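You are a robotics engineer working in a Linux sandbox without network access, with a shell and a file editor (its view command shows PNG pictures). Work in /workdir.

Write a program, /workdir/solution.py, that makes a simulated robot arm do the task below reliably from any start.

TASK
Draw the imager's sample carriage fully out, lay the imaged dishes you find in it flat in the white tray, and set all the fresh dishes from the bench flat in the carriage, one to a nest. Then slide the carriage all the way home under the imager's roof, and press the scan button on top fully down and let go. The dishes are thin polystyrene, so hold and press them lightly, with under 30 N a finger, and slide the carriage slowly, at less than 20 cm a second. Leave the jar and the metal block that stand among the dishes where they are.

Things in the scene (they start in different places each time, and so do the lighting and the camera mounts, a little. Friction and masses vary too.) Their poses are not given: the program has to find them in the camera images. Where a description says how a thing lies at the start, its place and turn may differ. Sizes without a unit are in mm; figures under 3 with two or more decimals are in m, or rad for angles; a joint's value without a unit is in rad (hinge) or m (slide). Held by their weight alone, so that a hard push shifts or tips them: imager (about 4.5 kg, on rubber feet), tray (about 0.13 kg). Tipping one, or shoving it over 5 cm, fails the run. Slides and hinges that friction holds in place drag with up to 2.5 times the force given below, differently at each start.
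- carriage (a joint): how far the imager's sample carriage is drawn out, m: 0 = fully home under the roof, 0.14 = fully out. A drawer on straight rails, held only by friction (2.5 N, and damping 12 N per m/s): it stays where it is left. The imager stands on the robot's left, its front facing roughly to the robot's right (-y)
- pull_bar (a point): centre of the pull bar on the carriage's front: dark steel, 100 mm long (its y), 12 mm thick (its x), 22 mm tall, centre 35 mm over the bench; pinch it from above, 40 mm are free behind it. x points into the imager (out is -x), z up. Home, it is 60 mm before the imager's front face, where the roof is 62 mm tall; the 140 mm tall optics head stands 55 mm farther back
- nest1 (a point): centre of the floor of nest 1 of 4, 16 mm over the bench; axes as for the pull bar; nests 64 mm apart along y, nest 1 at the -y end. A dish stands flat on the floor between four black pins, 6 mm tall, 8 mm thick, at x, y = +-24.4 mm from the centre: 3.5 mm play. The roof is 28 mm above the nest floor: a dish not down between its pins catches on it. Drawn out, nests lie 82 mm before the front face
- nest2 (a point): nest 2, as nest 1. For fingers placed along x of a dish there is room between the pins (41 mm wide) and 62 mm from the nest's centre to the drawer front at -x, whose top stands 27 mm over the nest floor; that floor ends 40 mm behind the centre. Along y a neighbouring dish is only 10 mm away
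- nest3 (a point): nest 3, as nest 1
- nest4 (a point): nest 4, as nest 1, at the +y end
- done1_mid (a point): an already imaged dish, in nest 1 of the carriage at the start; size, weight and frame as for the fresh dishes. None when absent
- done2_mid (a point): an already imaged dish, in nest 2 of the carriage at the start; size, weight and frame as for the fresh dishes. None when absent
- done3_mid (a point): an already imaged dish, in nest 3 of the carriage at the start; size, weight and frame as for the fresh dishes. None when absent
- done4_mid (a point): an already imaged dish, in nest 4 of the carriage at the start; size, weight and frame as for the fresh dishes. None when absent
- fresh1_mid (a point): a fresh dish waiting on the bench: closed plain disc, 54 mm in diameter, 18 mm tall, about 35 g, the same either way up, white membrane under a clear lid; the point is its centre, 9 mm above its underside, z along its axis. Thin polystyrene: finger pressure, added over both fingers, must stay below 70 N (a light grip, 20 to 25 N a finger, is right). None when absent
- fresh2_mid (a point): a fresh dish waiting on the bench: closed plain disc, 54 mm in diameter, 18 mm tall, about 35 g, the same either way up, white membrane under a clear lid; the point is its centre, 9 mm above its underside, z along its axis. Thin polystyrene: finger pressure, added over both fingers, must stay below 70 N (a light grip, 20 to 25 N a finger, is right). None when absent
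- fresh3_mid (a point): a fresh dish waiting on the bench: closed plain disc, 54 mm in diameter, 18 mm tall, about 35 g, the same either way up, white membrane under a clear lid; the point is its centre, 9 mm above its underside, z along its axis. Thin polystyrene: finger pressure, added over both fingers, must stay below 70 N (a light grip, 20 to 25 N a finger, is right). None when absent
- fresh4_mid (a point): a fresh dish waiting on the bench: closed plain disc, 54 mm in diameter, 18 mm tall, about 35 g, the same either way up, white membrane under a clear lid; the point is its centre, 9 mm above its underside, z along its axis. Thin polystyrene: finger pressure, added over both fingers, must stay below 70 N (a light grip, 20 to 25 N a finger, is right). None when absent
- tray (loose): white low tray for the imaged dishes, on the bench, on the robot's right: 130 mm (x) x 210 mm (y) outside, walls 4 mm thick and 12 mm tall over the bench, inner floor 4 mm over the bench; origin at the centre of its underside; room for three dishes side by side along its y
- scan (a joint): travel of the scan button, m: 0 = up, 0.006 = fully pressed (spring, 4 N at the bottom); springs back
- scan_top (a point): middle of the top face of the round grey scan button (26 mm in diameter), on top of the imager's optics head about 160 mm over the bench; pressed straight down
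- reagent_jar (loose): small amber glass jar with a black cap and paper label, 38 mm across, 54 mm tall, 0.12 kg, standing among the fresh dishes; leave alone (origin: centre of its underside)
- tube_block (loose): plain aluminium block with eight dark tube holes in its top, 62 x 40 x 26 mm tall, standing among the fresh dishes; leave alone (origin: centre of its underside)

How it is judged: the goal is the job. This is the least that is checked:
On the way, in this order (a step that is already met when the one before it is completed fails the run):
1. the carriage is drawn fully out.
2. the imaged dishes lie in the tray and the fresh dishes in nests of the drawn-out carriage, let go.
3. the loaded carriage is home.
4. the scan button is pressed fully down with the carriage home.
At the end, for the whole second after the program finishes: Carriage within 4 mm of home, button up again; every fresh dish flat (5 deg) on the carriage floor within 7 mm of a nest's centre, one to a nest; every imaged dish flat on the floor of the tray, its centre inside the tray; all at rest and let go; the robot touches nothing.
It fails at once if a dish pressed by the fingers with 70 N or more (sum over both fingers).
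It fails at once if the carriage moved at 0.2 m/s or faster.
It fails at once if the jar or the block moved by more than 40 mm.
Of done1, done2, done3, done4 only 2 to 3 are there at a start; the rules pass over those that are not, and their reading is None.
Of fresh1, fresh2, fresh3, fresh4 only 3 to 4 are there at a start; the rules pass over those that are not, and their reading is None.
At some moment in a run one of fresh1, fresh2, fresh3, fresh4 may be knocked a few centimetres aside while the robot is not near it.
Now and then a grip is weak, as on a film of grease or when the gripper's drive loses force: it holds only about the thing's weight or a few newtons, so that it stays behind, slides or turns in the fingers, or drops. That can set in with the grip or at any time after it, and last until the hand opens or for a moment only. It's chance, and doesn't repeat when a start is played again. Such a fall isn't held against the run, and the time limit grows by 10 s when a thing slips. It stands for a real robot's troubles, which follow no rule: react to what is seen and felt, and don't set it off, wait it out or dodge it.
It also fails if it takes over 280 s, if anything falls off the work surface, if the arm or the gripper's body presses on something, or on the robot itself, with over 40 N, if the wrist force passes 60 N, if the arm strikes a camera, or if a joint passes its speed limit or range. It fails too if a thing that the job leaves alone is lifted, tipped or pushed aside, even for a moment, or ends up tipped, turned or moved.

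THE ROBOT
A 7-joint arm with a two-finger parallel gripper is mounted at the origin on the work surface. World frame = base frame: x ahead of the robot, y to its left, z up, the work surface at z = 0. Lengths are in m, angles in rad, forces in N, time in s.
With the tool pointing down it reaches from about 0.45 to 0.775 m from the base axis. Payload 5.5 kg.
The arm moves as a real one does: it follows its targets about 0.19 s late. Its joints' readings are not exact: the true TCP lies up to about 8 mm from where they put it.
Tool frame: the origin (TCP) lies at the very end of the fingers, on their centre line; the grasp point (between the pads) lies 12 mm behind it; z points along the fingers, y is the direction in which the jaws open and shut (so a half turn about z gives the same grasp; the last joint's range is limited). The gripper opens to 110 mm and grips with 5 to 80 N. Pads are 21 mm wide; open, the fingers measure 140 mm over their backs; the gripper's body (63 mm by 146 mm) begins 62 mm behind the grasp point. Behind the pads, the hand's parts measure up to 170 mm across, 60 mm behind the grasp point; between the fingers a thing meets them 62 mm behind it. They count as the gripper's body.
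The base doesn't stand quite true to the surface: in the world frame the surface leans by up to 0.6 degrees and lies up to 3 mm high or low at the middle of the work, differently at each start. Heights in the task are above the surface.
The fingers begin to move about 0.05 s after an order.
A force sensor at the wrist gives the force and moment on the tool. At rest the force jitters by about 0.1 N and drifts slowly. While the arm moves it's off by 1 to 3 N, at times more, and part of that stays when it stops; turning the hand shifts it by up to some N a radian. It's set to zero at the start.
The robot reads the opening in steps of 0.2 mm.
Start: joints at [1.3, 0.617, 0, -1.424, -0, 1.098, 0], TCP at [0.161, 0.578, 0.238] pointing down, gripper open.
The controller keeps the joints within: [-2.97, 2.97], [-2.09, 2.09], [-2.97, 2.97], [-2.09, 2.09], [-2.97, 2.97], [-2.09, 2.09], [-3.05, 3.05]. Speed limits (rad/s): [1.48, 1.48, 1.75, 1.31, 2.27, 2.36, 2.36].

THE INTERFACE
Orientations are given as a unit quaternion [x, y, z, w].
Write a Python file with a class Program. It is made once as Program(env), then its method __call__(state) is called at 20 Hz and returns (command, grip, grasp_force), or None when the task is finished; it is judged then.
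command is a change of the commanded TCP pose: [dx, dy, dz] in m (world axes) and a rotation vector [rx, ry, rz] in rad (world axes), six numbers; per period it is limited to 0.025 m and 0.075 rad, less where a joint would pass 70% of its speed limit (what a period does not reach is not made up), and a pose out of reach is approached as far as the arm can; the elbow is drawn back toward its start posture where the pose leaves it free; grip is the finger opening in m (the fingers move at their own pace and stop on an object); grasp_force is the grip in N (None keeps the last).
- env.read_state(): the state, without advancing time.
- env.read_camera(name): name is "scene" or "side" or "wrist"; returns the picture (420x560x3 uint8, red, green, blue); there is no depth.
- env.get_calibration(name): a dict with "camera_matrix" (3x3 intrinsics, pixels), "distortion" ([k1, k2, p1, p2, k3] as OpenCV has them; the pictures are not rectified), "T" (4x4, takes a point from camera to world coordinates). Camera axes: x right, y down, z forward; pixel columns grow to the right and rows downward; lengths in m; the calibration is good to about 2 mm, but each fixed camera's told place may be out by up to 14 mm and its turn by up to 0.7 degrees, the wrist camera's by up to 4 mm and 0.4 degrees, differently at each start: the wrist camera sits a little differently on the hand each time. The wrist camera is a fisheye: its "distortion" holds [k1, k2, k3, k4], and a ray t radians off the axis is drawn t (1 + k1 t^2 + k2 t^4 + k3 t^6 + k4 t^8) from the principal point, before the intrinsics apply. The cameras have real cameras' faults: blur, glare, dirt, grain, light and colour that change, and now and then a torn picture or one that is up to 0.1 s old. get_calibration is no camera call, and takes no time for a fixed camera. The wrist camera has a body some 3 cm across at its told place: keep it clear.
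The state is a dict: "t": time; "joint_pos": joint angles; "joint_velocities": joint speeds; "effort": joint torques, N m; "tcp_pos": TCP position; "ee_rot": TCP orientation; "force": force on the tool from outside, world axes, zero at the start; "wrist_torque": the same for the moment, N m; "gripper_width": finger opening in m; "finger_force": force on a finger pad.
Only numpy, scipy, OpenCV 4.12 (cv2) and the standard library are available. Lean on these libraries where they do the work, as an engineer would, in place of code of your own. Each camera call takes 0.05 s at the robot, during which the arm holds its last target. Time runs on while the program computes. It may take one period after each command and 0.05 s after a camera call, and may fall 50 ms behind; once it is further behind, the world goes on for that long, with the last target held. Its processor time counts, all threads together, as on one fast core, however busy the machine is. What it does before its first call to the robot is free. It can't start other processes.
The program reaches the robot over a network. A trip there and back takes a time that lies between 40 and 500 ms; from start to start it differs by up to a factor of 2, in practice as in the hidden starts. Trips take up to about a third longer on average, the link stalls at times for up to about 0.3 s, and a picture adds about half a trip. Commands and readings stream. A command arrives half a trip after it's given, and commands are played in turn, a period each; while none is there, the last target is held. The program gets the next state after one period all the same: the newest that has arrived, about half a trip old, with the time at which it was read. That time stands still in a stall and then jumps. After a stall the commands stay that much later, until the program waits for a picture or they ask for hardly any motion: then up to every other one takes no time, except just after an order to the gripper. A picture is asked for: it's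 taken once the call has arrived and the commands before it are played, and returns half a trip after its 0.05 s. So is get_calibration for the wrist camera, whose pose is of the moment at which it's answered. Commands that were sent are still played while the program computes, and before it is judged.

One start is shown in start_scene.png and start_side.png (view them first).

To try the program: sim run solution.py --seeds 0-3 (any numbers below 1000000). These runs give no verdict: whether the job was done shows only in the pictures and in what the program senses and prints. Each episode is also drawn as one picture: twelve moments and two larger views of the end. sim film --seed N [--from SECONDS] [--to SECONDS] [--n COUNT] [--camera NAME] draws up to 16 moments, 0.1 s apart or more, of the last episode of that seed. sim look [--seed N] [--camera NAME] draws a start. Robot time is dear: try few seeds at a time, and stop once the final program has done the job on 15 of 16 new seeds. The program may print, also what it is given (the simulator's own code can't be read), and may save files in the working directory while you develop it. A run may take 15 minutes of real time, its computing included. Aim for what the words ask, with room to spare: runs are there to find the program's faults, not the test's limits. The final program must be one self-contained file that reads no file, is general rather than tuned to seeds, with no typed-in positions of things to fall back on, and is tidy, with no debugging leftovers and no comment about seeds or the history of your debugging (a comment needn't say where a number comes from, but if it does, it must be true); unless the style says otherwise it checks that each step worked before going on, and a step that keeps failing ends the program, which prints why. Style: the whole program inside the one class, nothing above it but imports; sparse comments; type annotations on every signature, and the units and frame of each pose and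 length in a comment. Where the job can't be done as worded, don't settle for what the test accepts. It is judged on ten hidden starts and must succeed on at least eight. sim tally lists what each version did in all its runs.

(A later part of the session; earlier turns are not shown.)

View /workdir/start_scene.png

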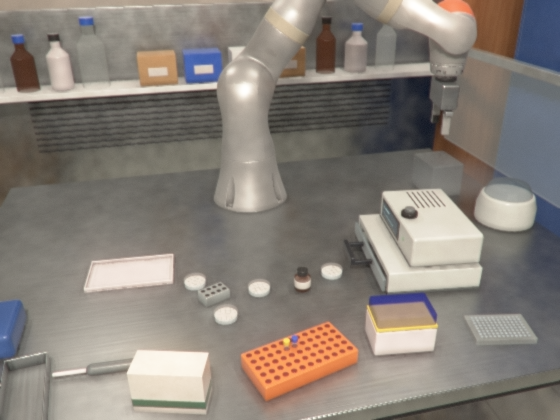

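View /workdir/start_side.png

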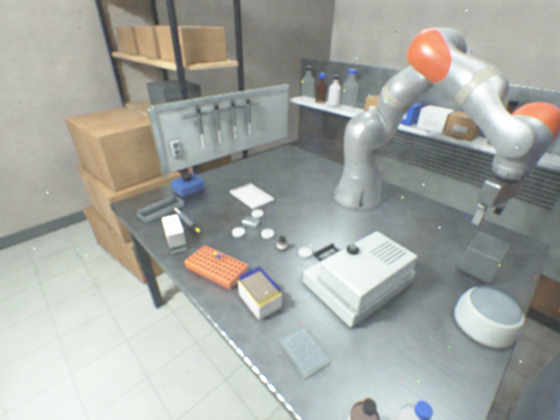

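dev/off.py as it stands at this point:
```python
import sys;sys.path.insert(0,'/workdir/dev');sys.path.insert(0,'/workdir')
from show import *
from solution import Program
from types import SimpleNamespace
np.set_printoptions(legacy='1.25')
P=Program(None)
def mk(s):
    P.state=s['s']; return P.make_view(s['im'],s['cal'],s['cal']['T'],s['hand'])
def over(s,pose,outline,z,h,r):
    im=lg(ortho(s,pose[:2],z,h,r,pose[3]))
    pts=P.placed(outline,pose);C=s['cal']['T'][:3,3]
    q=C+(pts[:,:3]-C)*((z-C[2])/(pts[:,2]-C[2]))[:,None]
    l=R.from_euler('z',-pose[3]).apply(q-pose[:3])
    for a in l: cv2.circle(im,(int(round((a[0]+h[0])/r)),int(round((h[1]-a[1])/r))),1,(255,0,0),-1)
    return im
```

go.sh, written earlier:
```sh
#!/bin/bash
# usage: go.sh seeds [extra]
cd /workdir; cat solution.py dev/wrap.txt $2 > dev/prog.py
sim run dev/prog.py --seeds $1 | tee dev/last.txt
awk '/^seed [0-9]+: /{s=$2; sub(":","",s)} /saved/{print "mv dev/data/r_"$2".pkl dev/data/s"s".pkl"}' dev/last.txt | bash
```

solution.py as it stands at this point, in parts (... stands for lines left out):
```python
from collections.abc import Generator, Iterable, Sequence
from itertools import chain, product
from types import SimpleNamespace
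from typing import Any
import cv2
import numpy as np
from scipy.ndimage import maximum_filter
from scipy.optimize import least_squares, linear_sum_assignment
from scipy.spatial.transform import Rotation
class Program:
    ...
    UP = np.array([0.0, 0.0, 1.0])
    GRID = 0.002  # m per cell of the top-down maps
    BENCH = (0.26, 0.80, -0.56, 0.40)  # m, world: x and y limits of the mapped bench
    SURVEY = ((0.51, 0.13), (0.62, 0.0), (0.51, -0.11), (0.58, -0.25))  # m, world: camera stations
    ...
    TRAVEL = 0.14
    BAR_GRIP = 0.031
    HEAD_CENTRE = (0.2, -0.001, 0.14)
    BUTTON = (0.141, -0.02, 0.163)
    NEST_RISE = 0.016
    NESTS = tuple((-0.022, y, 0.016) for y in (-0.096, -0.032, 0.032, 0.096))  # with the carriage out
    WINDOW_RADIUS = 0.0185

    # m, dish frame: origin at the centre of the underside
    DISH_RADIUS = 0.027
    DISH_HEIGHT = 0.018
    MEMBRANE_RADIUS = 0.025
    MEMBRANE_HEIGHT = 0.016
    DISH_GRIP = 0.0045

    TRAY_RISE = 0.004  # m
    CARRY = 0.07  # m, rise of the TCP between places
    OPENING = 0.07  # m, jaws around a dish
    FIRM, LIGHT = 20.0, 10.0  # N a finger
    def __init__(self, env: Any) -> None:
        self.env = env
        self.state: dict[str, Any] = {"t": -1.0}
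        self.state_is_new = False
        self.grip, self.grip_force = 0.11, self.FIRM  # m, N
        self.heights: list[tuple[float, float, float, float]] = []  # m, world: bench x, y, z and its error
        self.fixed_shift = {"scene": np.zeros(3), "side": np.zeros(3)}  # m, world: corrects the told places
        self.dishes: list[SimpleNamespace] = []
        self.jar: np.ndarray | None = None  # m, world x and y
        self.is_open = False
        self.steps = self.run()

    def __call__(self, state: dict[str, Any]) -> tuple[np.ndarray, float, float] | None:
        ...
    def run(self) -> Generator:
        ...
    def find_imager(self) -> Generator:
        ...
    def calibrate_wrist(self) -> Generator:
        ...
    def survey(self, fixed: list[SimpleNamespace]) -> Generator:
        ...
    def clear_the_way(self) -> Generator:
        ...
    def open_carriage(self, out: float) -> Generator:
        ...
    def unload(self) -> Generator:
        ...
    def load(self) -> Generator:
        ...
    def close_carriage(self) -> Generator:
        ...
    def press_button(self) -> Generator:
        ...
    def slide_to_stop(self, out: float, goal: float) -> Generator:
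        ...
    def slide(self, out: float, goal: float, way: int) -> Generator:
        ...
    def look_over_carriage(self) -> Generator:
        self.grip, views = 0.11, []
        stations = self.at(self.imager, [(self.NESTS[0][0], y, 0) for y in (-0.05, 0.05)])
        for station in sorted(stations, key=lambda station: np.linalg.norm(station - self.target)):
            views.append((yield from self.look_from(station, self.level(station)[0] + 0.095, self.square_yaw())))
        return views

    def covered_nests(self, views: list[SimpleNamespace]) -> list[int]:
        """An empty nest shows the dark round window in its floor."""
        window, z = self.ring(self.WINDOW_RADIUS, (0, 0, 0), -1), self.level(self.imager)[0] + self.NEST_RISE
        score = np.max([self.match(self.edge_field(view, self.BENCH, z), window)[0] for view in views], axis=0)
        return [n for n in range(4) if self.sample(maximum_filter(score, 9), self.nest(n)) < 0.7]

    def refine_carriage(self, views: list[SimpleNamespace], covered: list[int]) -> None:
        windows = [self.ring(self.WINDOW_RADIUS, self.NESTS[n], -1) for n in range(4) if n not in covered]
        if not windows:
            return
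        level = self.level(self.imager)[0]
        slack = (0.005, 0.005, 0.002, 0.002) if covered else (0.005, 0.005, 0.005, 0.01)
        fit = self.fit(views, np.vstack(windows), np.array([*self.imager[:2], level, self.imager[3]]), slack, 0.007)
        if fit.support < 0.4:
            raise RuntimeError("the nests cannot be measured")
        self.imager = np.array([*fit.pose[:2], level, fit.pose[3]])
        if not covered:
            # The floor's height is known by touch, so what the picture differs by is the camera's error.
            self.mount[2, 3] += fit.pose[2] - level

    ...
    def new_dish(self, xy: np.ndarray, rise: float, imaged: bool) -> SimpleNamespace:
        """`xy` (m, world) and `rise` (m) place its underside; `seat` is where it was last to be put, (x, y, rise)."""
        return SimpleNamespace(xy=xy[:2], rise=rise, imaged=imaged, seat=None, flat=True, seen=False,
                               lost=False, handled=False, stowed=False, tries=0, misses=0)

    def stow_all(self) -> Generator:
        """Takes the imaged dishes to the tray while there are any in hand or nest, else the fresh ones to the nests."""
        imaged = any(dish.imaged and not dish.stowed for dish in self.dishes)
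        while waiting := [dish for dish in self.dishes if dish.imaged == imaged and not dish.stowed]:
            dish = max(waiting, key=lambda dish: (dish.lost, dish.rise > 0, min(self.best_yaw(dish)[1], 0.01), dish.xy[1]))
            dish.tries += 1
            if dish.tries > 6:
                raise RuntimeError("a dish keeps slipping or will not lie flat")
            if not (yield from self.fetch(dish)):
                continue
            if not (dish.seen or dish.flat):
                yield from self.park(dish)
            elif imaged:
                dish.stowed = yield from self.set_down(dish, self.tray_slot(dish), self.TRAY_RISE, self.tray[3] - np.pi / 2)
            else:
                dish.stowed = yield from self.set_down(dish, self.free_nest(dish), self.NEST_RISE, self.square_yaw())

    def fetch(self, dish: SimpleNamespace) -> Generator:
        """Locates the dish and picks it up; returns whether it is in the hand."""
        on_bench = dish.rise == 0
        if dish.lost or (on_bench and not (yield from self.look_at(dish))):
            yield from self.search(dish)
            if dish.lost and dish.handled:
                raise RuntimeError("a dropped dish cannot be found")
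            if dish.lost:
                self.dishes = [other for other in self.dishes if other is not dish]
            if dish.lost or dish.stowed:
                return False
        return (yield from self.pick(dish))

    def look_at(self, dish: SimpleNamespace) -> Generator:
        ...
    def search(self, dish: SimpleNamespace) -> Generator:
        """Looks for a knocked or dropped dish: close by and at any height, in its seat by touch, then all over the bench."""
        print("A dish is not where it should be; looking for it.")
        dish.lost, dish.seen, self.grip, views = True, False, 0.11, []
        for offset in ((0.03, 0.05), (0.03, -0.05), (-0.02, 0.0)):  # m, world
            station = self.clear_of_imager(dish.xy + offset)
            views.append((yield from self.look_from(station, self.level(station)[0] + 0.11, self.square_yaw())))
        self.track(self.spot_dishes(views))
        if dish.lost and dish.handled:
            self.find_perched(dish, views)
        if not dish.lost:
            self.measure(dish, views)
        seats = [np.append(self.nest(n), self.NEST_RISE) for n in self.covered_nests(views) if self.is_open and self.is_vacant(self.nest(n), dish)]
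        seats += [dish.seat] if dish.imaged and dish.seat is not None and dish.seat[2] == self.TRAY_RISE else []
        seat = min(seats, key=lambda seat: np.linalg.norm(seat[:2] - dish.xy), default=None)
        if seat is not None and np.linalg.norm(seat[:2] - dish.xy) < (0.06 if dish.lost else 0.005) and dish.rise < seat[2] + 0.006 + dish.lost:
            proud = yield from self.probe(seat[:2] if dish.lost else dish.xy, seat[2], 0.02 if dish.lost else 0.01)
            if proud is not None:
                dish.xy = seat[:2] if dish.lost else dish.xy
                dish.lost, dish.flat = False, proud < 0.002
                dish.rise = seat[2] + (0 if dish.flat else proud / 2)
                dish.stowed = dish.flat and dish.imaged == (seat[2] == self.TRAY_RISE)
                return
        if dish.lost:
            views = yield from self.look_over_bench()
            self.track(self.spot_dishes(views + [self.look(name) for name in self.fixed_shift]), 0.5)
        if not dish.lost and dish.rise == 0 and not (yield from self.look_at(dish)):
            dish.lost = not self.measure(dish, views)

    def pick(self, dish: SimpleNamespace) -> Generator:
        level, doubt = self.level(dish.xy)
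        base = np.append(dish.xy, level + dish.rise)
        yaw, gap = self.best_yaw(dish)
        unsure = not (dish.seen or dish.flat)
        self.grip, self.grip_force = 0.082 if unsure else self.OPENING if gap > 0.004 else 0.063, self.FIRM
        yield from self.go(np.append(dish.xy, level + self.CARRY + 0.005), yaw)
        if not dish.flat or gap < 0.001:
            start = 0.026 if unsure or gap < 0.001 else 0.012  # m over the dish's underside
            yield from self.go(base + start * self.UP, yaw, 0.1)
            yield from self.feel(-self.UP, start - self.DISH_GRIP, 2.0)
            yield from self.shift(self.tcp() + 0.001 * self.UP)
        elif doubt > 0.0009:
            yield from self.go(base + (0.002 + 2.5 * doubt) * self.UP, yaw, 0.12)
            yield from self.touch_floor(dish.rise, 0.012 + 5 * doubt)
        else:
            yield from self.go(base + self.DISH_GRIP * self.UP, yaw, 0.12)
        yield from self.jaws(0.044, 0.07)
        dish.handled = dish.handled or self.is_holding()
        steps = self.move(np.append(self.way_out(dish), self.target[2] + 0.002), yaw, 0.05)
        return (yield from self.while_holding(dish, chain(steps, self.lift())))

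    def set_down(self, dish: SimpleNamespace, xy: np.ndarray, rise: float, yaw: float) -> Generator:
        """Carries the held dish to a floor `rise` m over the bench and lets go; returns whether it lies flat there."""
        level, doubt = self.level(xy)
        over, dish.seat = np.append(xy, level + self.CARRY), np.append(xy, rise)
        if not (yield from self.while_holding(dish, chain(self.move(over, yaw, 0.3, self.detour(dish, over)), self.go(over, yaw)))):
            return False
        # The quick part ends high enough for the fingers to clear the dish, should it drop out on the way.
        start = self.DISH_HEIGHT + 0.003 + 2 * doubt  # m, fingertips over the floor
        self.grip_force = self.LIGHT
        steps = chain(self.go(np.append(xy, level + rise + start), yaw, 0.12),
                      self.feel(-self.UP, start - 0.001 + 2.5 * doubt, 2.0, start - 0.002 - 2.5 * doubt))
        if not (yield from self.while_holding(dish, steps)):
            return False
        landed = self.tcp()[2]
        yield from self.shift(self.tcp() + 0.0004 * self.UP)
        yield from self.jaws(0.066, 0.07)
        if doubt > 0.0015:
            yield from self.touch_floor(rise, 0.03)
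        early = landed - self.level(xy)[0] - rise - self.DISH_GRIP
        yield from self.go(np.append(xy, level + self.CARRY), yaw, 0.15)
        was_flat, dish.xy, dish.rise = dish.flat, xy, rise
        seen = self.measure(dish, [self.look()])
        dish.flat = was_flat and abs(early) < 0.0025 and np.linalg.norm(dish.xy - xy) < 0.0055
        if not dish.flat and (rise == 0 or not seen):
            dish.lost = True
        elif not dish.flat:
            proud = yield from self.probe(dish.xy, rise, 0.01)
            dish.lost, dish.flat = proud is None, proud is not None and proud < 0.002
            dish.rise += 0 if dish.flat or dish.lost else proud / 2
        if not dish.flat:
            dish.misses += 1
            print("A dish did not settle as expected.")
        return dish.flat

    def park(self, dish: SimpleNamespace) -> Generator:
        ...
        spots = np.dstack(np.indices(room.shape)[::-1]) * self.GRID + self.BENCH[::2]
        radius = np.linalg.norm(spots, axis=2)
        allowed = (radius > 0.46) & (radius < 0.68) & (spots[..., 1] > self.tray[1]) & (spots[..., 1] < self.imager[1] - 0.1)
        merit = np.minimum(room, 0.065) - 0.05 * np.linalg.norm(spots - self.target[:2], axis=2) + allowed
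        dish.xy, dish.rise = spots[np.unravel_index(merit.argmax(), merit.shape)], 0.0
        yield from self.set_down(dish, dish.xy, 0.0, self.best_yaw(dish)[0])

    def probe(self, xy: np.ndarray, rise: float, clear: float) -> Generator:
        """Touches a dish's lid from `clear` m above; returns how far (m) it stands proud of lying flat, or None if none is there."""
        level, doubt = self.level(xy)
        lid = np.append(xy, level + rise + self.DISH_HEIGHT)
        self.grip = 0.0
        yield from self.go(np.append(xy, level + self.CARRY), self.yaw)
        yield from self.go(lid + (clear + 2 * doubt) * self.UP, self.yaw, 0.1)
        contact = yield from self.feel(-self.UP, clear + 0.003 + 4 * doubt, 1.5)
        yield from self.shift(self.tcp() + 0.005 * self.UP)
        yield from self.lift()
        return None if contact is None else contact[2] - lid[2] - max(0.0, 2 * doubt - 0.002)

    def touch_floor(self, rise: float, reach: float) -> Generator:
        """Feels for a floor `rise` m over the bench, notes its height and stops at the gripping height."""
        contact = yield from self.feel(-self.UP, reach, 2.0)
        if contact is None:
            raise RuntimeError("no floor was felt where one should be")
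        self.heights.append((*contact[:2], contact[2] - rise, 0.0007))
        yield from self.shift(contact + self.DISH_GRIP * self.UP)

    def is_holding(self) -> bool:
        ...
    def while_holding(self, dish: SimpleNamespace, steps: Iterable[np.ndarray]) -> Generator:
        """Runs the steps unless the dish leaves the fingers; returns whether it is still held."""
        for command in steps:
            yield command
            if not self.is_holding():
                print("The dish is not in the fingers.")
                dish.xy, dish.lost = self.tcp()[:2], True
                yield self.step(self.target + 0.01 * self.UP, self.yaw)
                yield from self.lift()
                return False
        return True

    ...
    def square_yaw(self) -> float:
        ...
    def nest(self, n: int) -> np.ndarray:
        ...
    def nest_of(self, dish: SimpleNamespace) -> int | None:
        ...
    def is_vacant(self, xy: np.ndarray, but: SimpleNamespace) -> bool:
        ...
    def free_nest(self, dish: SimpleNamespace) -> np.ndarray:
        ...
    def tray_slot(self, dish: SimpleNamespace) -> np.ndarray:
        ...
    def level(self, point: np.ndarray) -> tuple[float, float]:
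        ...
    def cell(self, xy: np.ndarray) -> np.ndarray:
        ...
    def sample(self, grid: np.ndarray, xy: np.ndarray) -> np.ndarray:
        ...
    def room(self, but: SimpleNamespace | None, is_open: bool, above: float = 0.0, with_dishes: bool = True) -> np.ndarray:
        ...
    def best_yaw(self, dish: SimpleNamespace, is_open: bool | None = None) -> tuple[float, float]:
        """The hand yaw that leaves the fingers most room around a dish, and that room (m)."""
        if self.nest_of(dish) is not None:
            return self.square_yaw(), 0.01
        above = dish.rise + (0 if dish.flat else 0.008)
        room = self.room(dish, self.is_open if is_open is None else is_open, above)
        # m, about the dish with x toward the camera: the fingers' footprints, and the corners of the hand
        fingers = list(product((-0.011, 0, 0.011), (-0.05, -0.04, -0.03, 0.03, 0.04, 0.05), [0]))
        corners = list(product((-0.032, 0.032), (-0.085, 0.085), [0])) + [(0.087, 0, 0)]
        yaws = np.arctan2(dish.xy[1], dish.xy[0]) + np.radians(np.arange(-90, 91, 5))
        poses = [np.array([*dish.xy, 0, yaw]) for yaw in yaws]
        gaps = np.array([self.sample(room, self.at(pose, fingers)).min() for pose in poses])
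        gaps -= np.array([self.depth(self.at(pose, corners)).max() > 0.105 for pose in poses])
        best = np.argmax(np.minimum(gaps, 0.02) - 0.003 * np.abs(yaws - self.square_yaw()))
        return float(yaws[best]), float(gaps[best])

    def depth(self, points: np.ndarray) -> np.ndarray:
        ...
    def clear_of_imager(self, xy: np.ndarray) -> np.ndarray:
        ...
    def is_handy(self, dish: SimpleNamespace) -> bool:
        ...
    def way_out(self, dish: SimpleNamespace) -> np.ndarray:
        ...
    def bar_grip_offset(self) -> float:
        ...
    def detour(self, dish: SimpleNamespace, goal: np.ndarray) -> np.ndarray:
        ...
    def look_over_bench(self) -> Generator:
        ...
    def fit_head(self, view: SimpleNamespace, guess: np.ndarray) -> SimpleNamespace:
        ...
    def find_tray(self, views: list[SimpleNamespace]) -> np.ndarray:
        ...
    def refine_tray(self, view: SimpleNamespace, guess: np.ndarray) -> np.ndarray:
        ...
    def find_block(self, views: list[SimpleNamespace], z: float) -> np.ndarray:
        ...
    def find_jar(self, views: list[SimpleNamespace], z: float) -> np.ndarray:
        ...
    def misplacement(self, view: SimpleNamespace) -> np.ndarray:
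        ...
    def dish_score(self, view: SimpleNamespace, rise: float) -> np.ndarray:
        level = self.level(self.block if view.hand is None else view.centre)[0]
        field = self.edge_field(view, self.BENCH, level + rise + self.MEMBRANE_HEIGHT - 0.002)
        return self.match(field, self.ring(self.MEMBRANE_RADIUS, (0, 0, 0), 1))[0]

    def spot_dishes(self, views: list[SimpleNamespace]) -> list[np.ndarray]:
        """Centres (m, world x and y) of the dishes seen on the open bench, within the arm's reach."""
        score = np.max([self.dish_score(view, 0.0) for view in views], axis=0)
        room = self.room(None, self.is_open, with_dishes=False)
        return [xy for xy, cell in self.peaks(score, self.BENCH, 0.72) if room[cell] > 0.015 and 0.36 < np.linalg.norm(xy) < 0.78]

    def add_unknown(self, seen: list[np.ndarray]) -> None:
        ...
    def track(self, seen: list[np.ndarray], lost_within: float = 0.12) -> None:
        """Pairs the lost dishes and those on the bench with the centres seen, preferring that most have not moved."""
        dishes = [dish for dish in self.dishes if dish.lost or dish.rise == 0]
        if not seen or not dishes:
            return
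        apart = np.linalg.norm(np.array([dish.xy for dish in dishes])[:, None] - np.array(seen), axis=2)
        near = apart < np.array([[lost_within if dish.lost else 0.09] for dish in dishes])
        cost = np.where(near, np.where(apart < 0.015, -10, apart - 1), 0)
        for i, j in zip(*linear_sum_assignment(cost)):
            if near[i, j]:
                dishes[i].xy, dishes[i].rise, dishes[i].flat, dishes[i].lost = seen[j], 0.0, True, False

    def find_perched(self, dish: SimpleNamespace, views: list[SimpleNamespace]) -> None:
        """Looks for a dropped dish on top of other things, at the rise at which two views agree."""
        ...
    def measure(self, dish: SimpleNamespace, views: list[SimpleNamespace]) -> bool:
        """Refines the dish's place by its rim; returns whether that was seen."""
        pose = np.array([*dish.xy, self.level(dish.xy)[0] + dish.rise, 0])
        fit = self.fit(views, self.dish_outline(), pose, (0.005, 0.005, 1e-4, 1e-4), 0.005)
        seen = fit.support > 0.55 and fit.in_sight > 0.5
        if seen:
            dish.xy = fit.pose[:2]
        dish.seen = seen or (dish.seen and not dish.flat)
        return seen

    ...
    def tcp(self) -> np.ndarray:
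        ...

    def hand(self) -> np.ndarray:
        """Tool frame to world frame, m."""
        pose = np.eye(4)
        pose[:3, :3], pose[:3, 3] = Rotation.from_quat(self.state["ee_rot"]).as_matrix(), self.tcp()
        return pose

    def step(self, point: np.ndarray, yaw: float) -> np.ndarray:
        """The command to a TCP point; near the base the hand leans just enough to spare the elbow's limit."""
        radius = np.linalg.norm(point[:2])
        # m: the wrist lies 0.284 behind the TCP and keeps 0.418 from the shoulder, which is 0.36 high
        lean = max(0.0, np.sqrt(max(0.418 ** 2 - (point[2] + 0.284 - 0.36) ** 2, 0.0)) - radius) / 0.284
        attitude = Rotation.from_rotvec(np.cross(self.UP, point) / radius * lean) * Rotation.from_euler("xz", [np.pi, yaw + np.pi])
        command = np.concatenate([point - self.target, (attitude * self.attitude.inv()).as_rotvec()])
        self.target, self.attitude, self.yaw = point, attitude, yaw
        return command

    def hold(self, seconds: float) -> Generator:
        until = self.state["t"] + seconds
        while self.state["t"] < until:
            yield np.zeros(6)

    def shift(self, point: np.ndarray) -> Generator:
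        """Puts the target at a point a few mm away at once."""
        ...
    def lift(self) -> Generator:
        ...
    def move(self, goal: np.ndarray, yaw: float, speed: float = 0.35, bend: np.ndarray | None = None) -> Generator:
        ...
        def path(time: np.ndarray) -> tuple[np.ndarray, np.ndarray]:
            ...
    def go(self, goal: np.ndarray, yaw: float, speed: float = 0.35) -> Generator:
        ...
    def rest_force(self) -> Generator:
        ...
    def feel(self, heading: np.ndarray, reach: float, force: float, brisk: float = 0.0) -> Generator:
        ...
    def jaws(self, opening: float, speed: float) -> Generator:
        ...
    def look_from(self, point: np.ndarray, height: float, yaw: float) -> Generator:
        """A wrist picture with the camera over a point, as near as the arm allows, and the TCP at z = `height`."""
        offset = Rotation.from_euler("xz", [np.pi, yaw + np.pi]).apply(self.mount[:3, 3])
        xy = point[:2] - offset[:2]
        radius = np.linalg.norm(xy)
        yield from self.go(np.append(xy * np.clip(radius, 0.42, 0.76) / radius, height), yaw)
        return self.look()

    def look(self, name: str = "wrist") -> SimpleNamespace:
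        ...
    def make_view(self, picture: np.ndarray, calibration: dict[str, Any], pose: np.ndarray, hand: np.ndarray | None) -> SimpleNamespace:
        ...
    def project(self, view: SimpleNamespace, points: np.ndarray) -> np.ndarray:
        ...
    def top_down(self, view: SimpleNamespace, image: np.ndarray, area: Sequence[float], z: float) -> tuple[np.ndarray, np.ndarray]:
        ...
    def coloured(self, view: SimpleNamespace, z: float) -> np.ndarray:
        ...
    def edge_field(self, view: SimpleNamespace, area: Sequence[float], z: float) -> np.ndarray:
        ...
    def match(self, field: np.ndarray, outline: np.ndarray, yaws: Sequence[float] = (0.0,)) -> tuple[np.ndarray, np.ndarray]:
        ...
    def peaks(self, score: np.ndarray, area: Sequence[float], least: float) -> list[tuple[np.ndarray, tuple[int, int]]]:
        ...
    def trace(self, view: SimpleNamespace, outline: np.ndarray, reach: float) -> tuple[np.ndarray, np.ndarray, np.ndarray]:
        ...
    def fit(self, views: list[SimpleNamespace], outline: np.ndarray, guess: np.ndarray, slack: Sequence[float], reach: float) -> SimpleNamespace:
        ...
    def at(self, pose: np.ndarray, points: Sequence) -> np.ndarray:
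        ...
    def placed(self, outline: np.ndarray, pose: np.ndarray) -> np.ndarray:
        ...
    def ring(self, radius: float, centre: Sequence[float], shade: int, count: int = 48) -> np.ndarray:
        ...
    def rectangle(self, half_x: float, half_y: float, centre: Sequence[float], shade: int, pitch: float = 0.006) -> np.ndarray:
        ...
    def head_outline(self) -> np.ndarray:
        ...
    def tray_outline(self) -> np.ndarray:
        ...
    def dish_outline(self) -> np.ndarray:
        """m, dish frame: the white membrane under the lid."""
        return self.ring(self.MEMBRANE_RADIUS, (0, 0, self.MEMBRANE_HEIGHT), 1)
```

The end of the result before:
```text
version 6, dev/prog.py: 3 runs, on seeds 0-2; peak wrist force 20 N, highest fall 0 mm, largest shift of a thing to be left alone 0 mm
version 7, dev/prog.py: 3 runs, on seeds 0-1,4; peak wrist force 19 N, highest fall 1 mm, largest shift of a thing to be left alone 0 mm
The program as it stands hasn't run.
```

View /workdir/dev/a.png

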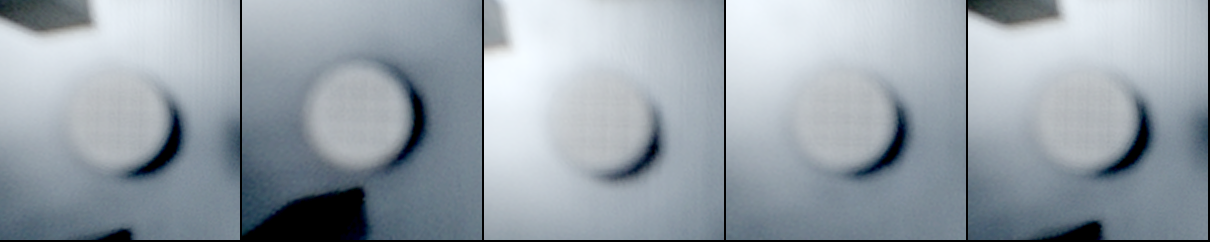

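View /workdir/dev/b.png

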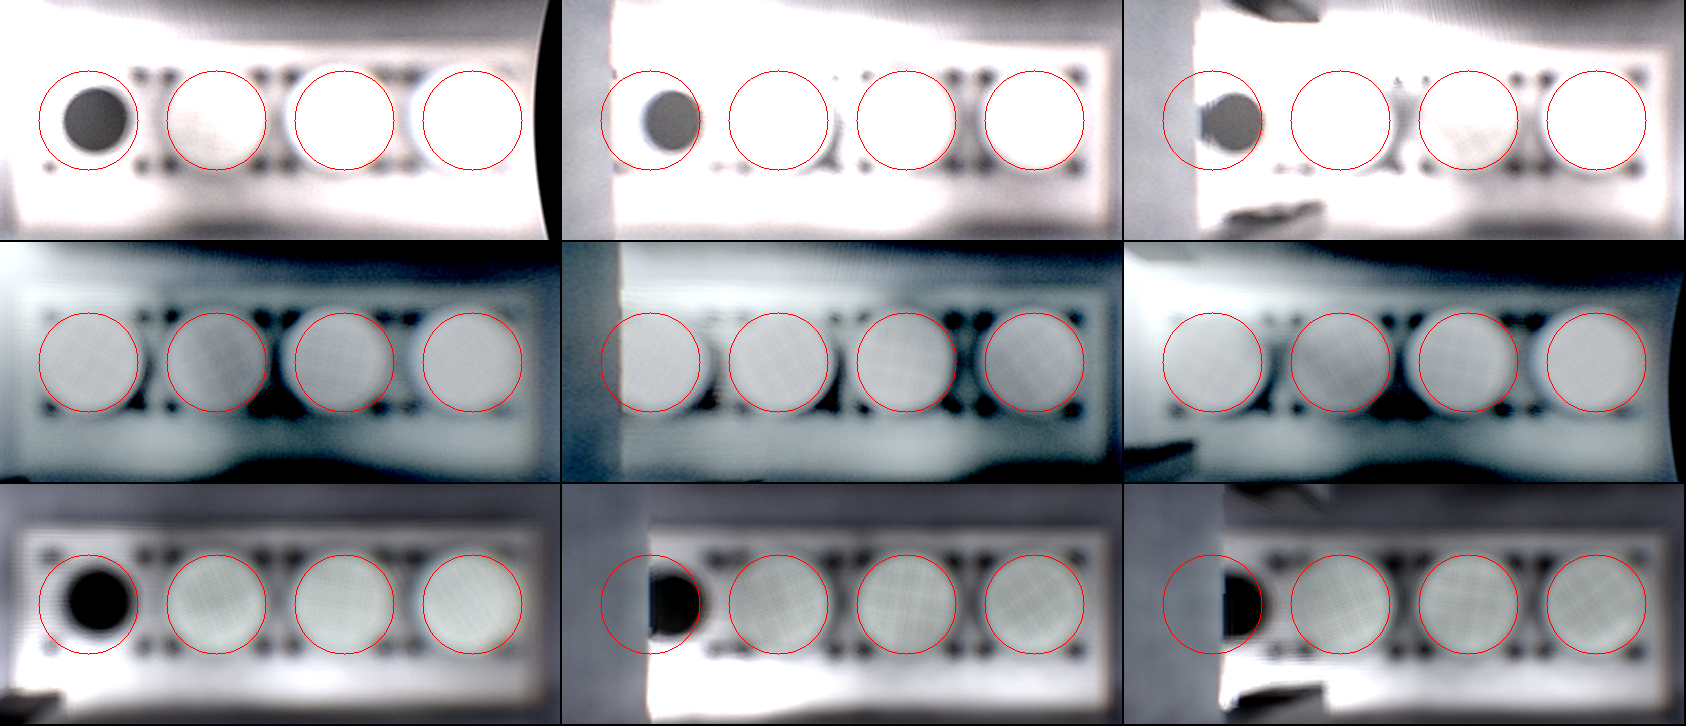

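```bash
cd /workdir; cat > dev/t11.py <<'EOF'
from off import *
truth={0:[(0.6728,0.0636),(0.5217,-0.0737)],1:[(0.4666,-0.0211),(0.547,-0.0656),(0.7083,-0.089)],4:[(0.568,-0.1794),(0.4368,-0.2285)]}
rows=[]
for k in truth:
    sh,L=load(k); P.heights=sh[-1]['heights']
    for xy in truth[k]:
        xy=np.array(xy); z=P.level(xy)[0]
        for s in sh:
            if s['hand'] is None or s['s']['t']<100 and s['who'][0] not in('look_over_bench','clear_the_way'): continue
            v=mk(s); d=v.centre[:2]-xy; t=np.linalg.norm(d)/(v.centre[2]-z-0.016)
            if t>0.75: continue
            o=P.placed(P.dish_outline(),np.array([*xy,z,0])); off,w,seen=P.trace(v,o,0.009)
            if (w>0).mean()<0.7: continue
            c=o[:,3:5]@d/np.linalg.norm(d)
            m=lambda a: np.median(off[a&(w>0)])*1e3 if (a&(w>0)).sum()>2 else np.nan
            rows.append((t,m(c>0.8),m(c<-0.8),m(np.abs(c)<0.4),k,v.centre[2]))
for r in sorted(rows): print('tan %.2f near %.1f far %.1f side %.1f seed %d h %.2f'%r)
EOF
python3 dev/t11.py
```

```text
tan 0.01 near -0.3 far -0.9 side -0.3 seed 4 h 0.22
tan 0.01 near 0.7 far 0.9 side 0.5 seed 0 h 0.22
tan 0.01 near -0.4 far 0.0 side -0.3 seed 1 h 0.21
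tan 0.01 near -0.9 far -0.5 side -0.1 seed 4 h 0.22
tan 0.04 near 0.5 far 1.2 side 0.0 seed 0 h 0.22
tan 0.04 near -0.1 far -0.1 side -0.1 seed 1 h 0.21
tan 0.12 near 1.4 far 0.6 side 1.0 seed 0 h 0.34
tan 0.18 near 0.2 far -0.3 side 0.2 seed 1 h 0.34
tan 0.23 near 1.3 far -2.3 side -0.0 seed 4 h 0.34
tan 0.25 near 1.4 far -0.9 side -0.1 seed 1 h 0.25
tan 0.26 near 2.1 far 1.2 side 1.5 seed 0 h 0.34
tan 0.29 near 1.8 far -3.2 side -0.9 seed 4 h 0.34
tan 0.29 near 1.7 far -1.4 side -0.0 seed 1 h 0.21
tan 0.30 near 1.7 far -1.0 side -0.1 seed 1 h 0.21
tan 0.31 near 1.8 far -2.1 side 0.1 seed 1 h 0.34
tan 0.31 near 0.9 far -2.4 side -1.3 seed 1 h 0.34
tan 0.33 near 2.2 far -1.9 side 0.3 seed 1 h 0.25
tan 0.35 near 1.0 far -1.6 side -0.3 seed 1 h 0.29
tan 0.39 near 2.4 far 0.1 side 1.1 seed 0 h 0.34
tan 0.39 near 2.9 far -1.6 side 0.3 seed 1 h 0.34
tan 0.40 near 1.8 far 0.4 side -0.3 seed 0 h 0.25
tan 0.41 near 2.9 far -0.7 side 0.3 seed 1 h 0.25
tan 0.44 near 3.6 far -4.5 side -0.9 seed 4 h 0.34
tan 0.47 near 4.4 far -2.5 side -0.1 seed 1 h 0.29
tan 0.48 near 1.4 far -2.2 side -0.8 seed 1 h 0.34
tan 0.49 near 4.1 far -3.2 side -0.1 seed 1 h 0.34
tan 0.56 near 4.4 far 1.7 side 1.9 seed 0 h 0.34
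tan 0.59 near 2.8 far -2.5 side -0.9 seed 1 h 0.34
tan 0.59 near 5.3 far -5.3 side -0.4 seed 4 h 0.34
tan 0.62 near 5.6 far -3.9 side -0.0 seed 1 h 0.34
tan 0.62 near 4.0 far -1.4 side -0.0 seed 1 h 0.34
tan 0.64 near 3.9 far -2.3 side 0.3 seed 1 h 0.34
tan 0.64 near 3.9 far -2.4 side -0.3 seed 0 h 0.34
tan 0.68 near 4.5 far -0.8 side 0.0 seed 0 h 0.25
tan 0.70 near 5.9 far 2.9 side 1.7 seed 0 h 0.29
tan 0.73 near 4.7 far -0.3 side 0.2 seed 0 h 0.22
```

```bash
cd /workdir; python3 - <<'EOF'
s=open('solution.py').read()
def rep(a,b,n=1):
    global s
    assert s.count(a)==n,(a,s.count(a)); s=s.replace(a,b)
def between(a,b,new):
    global s
    i=s.index(a);j=s.index(b,i); s=s[:i]+new+s[j:]
rep("MEMBRANE_HEIGHT = 0.016","MEMBRANE_HEIGHT = 0.0105")
rep("self.MEMBRANE_HEIGHT - 0.002","self.MEMBRANE_HEIGHT")
rep("0.36 < np.linalg.norm(xy) < 0.78","0.32 < np.linalg.norm(xy) < 0.79")
rep("        self.is_open = False\n","        self.is_open = False\n        self.pitch = self.held_pitch = 0.0  # rad, the hand's lean about the jaws' axis: now, and when it took its dish\n")
between("    def step(","    def hold(",'''    def step(self, point: np.ndarray, yaw: float) -> np.ndarray:
        """The command to a TCP point. Near the base the hand leans to spare the elbow's limit; a held dish keeps it leaning."""
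        # m: the wrist lies 0.284 behind the TCP and keeps 0.418 from the shoulder, which is 0.36 high
        short = np.sqrt(max(0.418 ** 2 - (point[2] + 0.284 - 0.36) ** 2, 0.0)) - np.linalg.norm(point[:2])
        needed = short / (0.284 * max(np.cos(yaw - np.arctan2(point[1], point[0])), 0.6))
        self.pitch = max(needed, self.held_pitch, self.pitch - 0.02)
        attitude = Rotation.from_euler("xyz", [np.pi, -self.pitch, yaw + np.pi])
        command = np.concatenate([point - self.target, (attitude * self.attitude.inv()).as_rotvec()])
        self.target, self.attitude, self.yaw = point, attitude, yaw
        return command

''')
rep('''        yaws = np.arctan2(dish.xy[1], dish.xy[0]) + np.radians(np.arange(-90, 91, 5))
''','''        sweep = 90 if np.linalg.norm(dish.xy) > 0.415 else 50  # degrees; near the base the hand must be able to lean outward
        yaws = np.arctan2(dish.xy[1], dish.xy[0]) + np.radians(np.arange(-sweep, sweep + 1, 5))
''')
rep("xy * np.clip(radius, 0.42, 0.76) / radius","xy * np.clip(radius, min(0.42, np.linalg.norm(point[:2])), 0.76) / radius")
rep('''        self.heights.append((*contact[:2], contact[2] - rise, 0.0007))
        yield from self.shift(contact + self.DISH_GRIP * self.UP)
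''','''        contact[2] -= 0.0105 * np.sin(self.pitch)  # a leaning fingertip touches with its edge
        self.heights.append((*contact[:2], contact[2] - rise, 0.0007))
        yield from self.shift(contact + self.DISH_GRIP * self.UP)
''')
rep("base + (0.002 + 2.5 * doubt) * self.UP","base + (0.002 + 2.5 * doubt + 0.0105 * self.pitch) * self.UP")
rep("elif doubt > 0.0009:","elif doubt > 0.0009 or self.pitch > 0.1:")
rep('''        dish.handled = dish.handled or self.is_holding()
''','''        dish.handled, self.held_pitch = dish.handled or self.is_holding(), self.pitch
''')
rep("2.0, start - 0.002 - 2.5 * doubt))","2.0, start - 0.002 - 2.5 * doubt - 0.0105 * self.pitch))")
between("        early = landed - self.level(xy)[0]","    def park(",'''        early = landed - self.level(xy)[0] - rise - self.DISH_GRIP
        self.held_pitch = 0.0
        yield from self.go(np.append(xy, level + self.CARRY), yaw, 0.15)
        dish.xy, dish.rise, dish.seen = xy, rise, False
        self.measure(dish, [self.look()])
        dish.flat = dish.flat and abs(early) < 0.0025 and np.linalg.norm(dish.xy - xy) < 0.0055
        if not dish.flat:
            print("A dish did not land as expected; checking it.")
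            dish.lost = True
            if rise > 0 and (dish.seen or early < 0.01):
                yield from self.probe(dish, dish.xy, rise, 0.009)
            dish.misses += not dish.flat
        return dish.flat

''')
between("    def probe(","    def touch_floor(",'''    def probe(self, dish: SimpleNamespace, xy: np.ndarray, rise: float, clear: float) -> Generator:
        """Feels for the dish's lid over a floor `rise` m high, from `clear` m above, to learn whether it is there and flat."""
        level, doubt = self.level(xy)
        lid = np.append(xy, level + rise + self.DISH_HEIGHT)
        self.grip = 0.0
        yield from self.go(np.append(xy, level + self.CARRY), self.yaw)
        yield from self.go(lid + (clear + 2 * doubt) * self.UP, self.yaw, 0.1)
        contact = yield from self.feel(-self.UP, clear + 0.003 + 4 * doubt, 1.5)
        yield from self.shift(self.tcp() + 0.005 * self.UP)
        if contact is not None:
            proud = contact[2] - lid[2] - 0.0105 * self.pitch
            dish.xy, dish.lost, dish.flat = xy, False, proud < max(0.002, 2 * doubt)
            dish.rise = rise + (0 if dish.flat else proud / 2)
        yield from self.lift()

''')
between("        if dish.lost and dish.handled:\n            self.find_perched","        if dish.lost:\n            views = yield",'''        if dish.lost and dish.handled:
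            self.find_perched(dish, views)
            yield from self.try_seats(dish, views)
''')
rep('''    def pick(self, dish''','''    def try_seats(self, dish: SimpleNamespace, views: list[SimpleNamespace]) -> Generator:
        """If a dropped dish lies in a nest or its tray slot, or may lie there unseen in the glare, settles that by touch."""
        windows = self.window_scores(views) if self.is_open else np.ones(4)
        # m: world (x, y), rise, and how far above a flat lid the fingers may meet it
        seats = [(self.nest(n), self.NEST_RISE, 0.009 if windows[n] < 0.35 else 0.02)
                 for n in range(4) if windows[n] < 0.7 and self.is_vacant(self.nest(n), dish)]
        if dish.slot is not None:
            seats.append((dish.slot, self.TRAY_RISE, 0.02 if dish.lost else 0.009))
        for xy, rise, clear in sorted(seats, key=lambda seat: np.linalg.norm(seat[0] - dish.xy))[:1]:
            apart = np.linalg.norm(xy - dish.xy)
            if (apart < 0.06) if dish.lost else (apart < 0.005 and dish.rise < rise + 0.006):
                yield from self.probe(dish, xy if dish.lost else dish.xy, rise, clear)
                dish.stowed = dish.flat and not dish.lost and dish.imaged == (rise == self.TRAY_RISE)

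    def pick(self, dish''')
rep('''`seat` is where it was last to be put, (x, y, rise)."""''','''`slot` (m, world x and y) is its place in the tray."""''')
rep("seat=None","slot=None")
rep("over, dish.seat = np.append(xy, level + self.CARRY), np.append(xy, rise)","over = np.append(xy, level + self.CARRY)")
rep('''                dish.stowed = yield from self.set_down(dish, self.tray_slot(dish), self''','''                dish.slot = self.tray_slot(dish)
                dish.stowed = yield from self.set_down(dish, dish.slot, self''')
between("    def covered_nests(","    def refine_carriage(",'''    def window_scores(self, views: list[SimpleNamespace]) -> np.ndarray:
        """An empty nest shows the dark round window in its floor: about 1 then, about 0 under a dish."""
        window, z = self.ring(self.WINDOW_RADIUS, (0, 0, 0), -1), self.level(self.imager)[0] + self.NEST_RISE
        score = np.max([self.match(self.edge_field(view, self.BENCH, z), window)[0] for view in views], axis=0)
        return self.sample(maximum_filter(score, 9), self.at(self.imager, self.NESTS))

    def covered_nests(self, views: list[SimpleNamespace]) -> list[int]:
        return np.flatnonzero(self.window_scores(views) < 0.7).tolist()

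''')
rep('''                dish.xy, dish.lost = self.tcp()[:2], True
''','''                dish.xy, dish.lost, self.held_pitch = self.tcp()[:2], True, 0.0
''')
rep('''        for i, j in zip(*linear_sum_assignment(cost)):
            if near[i, j]:
                dishes[i].xy, dishes[i].rise, dishes[i].flat, dishes[i].lost = seen[j], 0.0, True, False
''','''        for i, j in zip(*linear_sum_assignment(cost)):
            if near[i, j]:
                dishes[i].xy, dishes[i].rise, dishes[i].flat, dishes[i].lost = seen[j], 0.0, True, False
        if not any(dish.lost for dish in dishes):
            self.add_unknown(seen)
''')
rep("seen = fit.support > 0.55 and fit.in_sight > 0.5","seen = fit.support > (0.55 if dish.rise else 0.45) and fit.in_sight > 0.45")
rep("        dish.seen = seen or (dish.seen and not dish.flat)\n","        dish.seen = seen\n")
open('solution.py','w').write(s)
EOF
python3 -c "
from scipy.spatial.transform import Rotation as R;import numpy as np
print(R.from_euler('xyz',[np.pi,-0.1,np.pi]).apply([0,0,-0.284]))"
cat > dev/drop.txt <<'EOF'
    _n=0; _armed=None; _open=0
    def detour(self,d,g):
        self._armed=PLAN.get(self._n); self._n+=1; self._from=self.target.copy(); self._to=g; return super().detour(d,g)
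    def while_holding(self,dish,steps):
        def mine():
            for c in steps:
                if self._armed is not None:
                    kind,v=self._armed; p=self.tcp()
                    d=self.depth(p); inward=self.depth(self._to)>self.depth(self._from)
                    if (kind=='depth' and ((d>v) if inward else (d<v))) or (kind=='left' and np.linalg.norm((p-self._to)[:2])<v):
                        self._armed=None; self.grip=0.06; self._p('FORCED DROP',kind,v,p)
                yield c
        return (yield from super().while_holding(dish,mine()))
EOF
cat dev/drop.txt > dev/d1.txt; echo "PLAN={0:('left',0.25),2:('left',0.07),4:('left',0.02)}" >> dev/d1.txt
cat dev/drop.txt > dev/d2.txt; echo "PLAN={0:('depth',-0.05),3:('depth',-0.115)}" >> dev/d2.txt
dev/go.sh 3 dev/d1.txt | cut -c1-200;  dev/go.sh 2 dev/d2.txt | cut -c1-200
```

```text
[ 2.83526903e-02 -3.82521722e-17  2.82581183e-01]
seed 3: ran (214.39 s, 3.27 s of it while the program computed)
  peaks (forces smoothed over 0.04 s; joint_speed as a share of its limit): {'wrist_N': 14.94, 'joint_speed': 0.55}
  printed:
    saved 83775
      2.4 fit fit_head d [ 1.9  0.1  4.5 23.2] sup 0.77 1.00
      3.9 fit fit_head d [ 0.6  0.6 -0.8  0.7] sup 0.69 0.97
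      7.5 fit fit_head d [ 0.9  2.9 -1.4  3.1] sup 0.62 0.95
      16.2 tray [ 0.458  -0.398   0.003  -0.1047] [ 0.4583 -0.3979 -0.0007 -0.1242]
      16.2 imager [0.5    0.2619 0.0034 1.5959] block [ 0.484  -0.174   0.003   1.7453] jar [0.586 0.1  ] {'scene': array([-0.016,  0.   ,  0.   ]), 'side': array([ 0.   , -0.012,  0.   ])} ['F(636.0 
      29.0 feel 2.2s hit moved 6.9 rise 30.4 doubt 3.9
      30.3 slide (0.14177845297417088, True)
      33.1 covered [0, 2]
      33.1 fit refine_carriage d [ 2.4  1.2 -3.1 -9.6] sup 0.83 0.81
      33.1 fit measure d [ 0.  -2.7  0.  -0. ] sup 0.50 1.00
      33.1 fit measure d [-0.2  0.1 -0.   0. ] sup 0.57 1.00
      33.1 pick I(598.8 240.8 r16.0 flat) [0.016 0.01 ]
      41.8 feel 6.3s hit moved 12.6 rise 14.2 doubt 3.5
      46.0 FORCED DROP left 0.25 [ 0.6228 -0.1625  0.0707]
    The dish is not in the fingers.
      46.3 set_down [ 0.4639 -0.3532] False I(581.5 -222.8 r16.0 flat lost)
      46.3 search I(581.5 -222.8 r16.0 flat lost)
    A dish is not where it should be; looking for it.
      52.3 fit measure d [-0.6  0.1  0.  -0. ] sup 1.00 1.00
      52.3 searched I(595.4 -231.9 r0.0 flat seen)
      52.3 pick I(595.4 -231.9 r0.0 flat seen) [-0.022  0.052]
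      59.6 feel 5.1s hit moved 10.2 rise 0.4 doubt 3.4
      70.2 feel 5.5s hit moved 20.7 rise 7.0 doubt 1.4
      72.3 fit measure d [-0.1 -0.9 -0.  -0. ] sup 0.90 1.00
      72.3 set_down [ 0.4639 -0.3532] True I(463.8 -354.1 r4.0 flat seen)
      72.3 pick I(470.6 239.0 r16.0 flat seen) [0.016 0.01 ]
      80.0 feel 3.7s hit moved 7.0 rise 13.8 doubt 1.1
      84.8 FORCED DROP left 0.07 [ 0.4372 -0.3768  0.0697]
    The dish is not in the fingers.
      85.3 set_down [ 0.4527 -0.4425] False I(448.7 -427.1 r16.0 flat seen lost)
      85.3 search I(448.7 -427.1 r16.0 flat seen lost)
    A dish is not where it should be; looking for it.
      90.9 fit find_perched d [-0.8  0.8  1.4  0. ] sup 0.85 1.00
      90.9 searched I(459.2 -437.2 r1.4 seen)
      90.9 pick I(459.2 -437.2 r1.4 seen) [0.025 0.   ]
      104.7 feel 10.6s none moved 21.5 rise 5.9 doubt 1.3
      115.1 feel 5.3s hit moved 20.5 rise 7.3 doubt 1.4
      117.4 fit measure d [-0.2 -1.5 -0.   0. ] sup 0.98 1.00
    A dish did not land as expected; checking it.
      125.1 feel 6.4s hit moved 12.5 rise 21.2 doubt 1.4
      126.0 set_down [ 0.4527 -0.4425] True I(452.6 -444.0 r4.0 flat seen)
      130.8 covered []
      130.8 fit refine_carriage d [-0.3 -0.   1.4  2.3] sup 0.87 0.88
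      132.5 fit measure d [-0.4 -0.5  0.   0. ] sup 1.00 1.00
      132.5 pick F(635.6 47.5 r0.0 flat seen) [-0.1   0.02]
      137.7 FORCED DROP left 0.02 [0.6091 0.2289 0.0711]
    The dish is not in the fingers.
      138.0 set_down [0.5985 0.241 ] False F(599.9 239.5 r0.0 flat seen lost)
      138.0 search F(599.9 239.5 r0.0 flat seen lost)
    A dish is not where it should be; looking for it.
      141.3 fit find_perched d [ 0.9 -0.4  6.4 -0. ] sup 0.83 1.00
      149.0 feel 5.1s hit moved 9.8 rise 34.4 doubt 0.6
      149.7 searched F(598.9 245.6 r16.0 flat seen stowed)
      151.6 fit measure d [-0.9 -0.1  0.   0. ] sup 0.98 1.00
      151.6 pick F(531.1 -10.1 r0.0 flat seen) [-1.241  0.022]
      163.8 feel 4.9s hit moved 17.3 rise 20.7 doubt 0.5
      165.9 fit measure d [0.1 0.8 0.  0. ] sup 0.69 1.00
      165.9 set_down [0.5345 0.2399] True F(534.6 240.7 r16.0 flat seen)
      167.8 fit measure d [-0.6 -1.3  0.   0. ] sup 0.98 1.00
      167.8 pick F(537.4 -69.3 r0.0 flat seen) [0.046 0.033]
      180.9 feel 6.0s none moved 22.7 rise 15.5 doubt 0.6
      182.9 fit measure d [0.  0.6 0.  0. ] sup 0.83 1.00
    A dish did not land as expected; checking it.
      189.2 feel 5.3s hit moved 10.7 rise 33.5 doubt 0.6
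      190.0 set_down [0.4705 0.2387] True F(470.5 239.3 r16.0 flat seen)
      192.6 covered [0, 1, 2]
      201.2 feel 1.8s hit moved 4.8 rise 31.6 doubt 0.5
      202.6 slide (0.00034614421784274596, True)
      204.9 fit fit_head d [-1.9  0.8  2.1  4.7] sup 0.65 0.87
      208.7 feel 1.7s hit moved 6.4 rise 162.6 doubt 0.7
      211.5 feel 2.8s hit moved 4.7 rise 156.5 doubt 0.7
    Done: dishes swapped, carriage home, scan button pressed.
seed 3 drawn, picture: /workdir/pics/film_17_3.png
1 run
seed 2: ran (58.11 s, 2.51 s of it while the program computed)
  peaks (forces smoothed over 0.04 s; joint_speed as a share of its limit): {'wrist_N': 17.06, 'joint_speed': 0.53}
  printed:
    saved 80282
      2.5 fit fit_head d [ 7.   1.2  5.9 44.4] sup 0.83 0.99
      3.9 fit fit_head d [-0.9  0.1 -0.7 -0.7] sup 0.86 0.97
      7.5 fit fit_head d [-3.3  7.8 -0.3 -1.9] sup 0.76 0.91
      16.1 tray [ 0.408  -0.346   0.0048  0.1571] [ 0.4078 -0.3463 -0.0022  0.1497]
      16.1 imager [0.4217 0.2384 0.0054 1.3958] block [ 0.578  -0.114   0.0048  2.0944] jar [ 0.544 -0.036] {'scene': array([-0.012, -0.014,  0.   ]), 'side': array([-0.034, -0.036,  0.   ])} ['F(636.
      28.5 feel 1.8s hit moved 6.1 rise 29.7 doubt 3.9
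      29.8 slide (0.14120034144396315, True)
      32.5 covered [0, 2]
      32.5 fit refine_carriage d [ 2.4  1.2 -3.3 -3.7] sup 0.87 0.85
      32.5 fit measure d [-1.4  0.2 -0.   0. ] sup 0.67 1.00
      32.5 fit measure d [-0.4 -0.3 -0.  -0. ] sup 0.65 1.00
      32.5 pick I(388.1 222.1 r16.0 flat seen) [-0.179  0.01 ]
      41.9 feel 7.1s hit moved 13.7 rise 12.9 doubt 3.4
      44.9 FORCED DROP depth -0.05 [0.4087 0.1874 0.0719]
    The dish is not in the fingers.
      45.3 set_down [ 0.4011 -0.3018] False I(418.9 141.9 r16.0 flat seen lost)
      45.3 search I(418.9 141.9 r16.0 flat seen lost)
    A dish is not where it should be; looking for it.
      56.3 searched I(418.9 141.9 r16.0 flat lost)
    Stopped: a dropped dish cannot be found.
seed 2 drawn, picture: /workdir/pics/film_18_2.png
1 run
```

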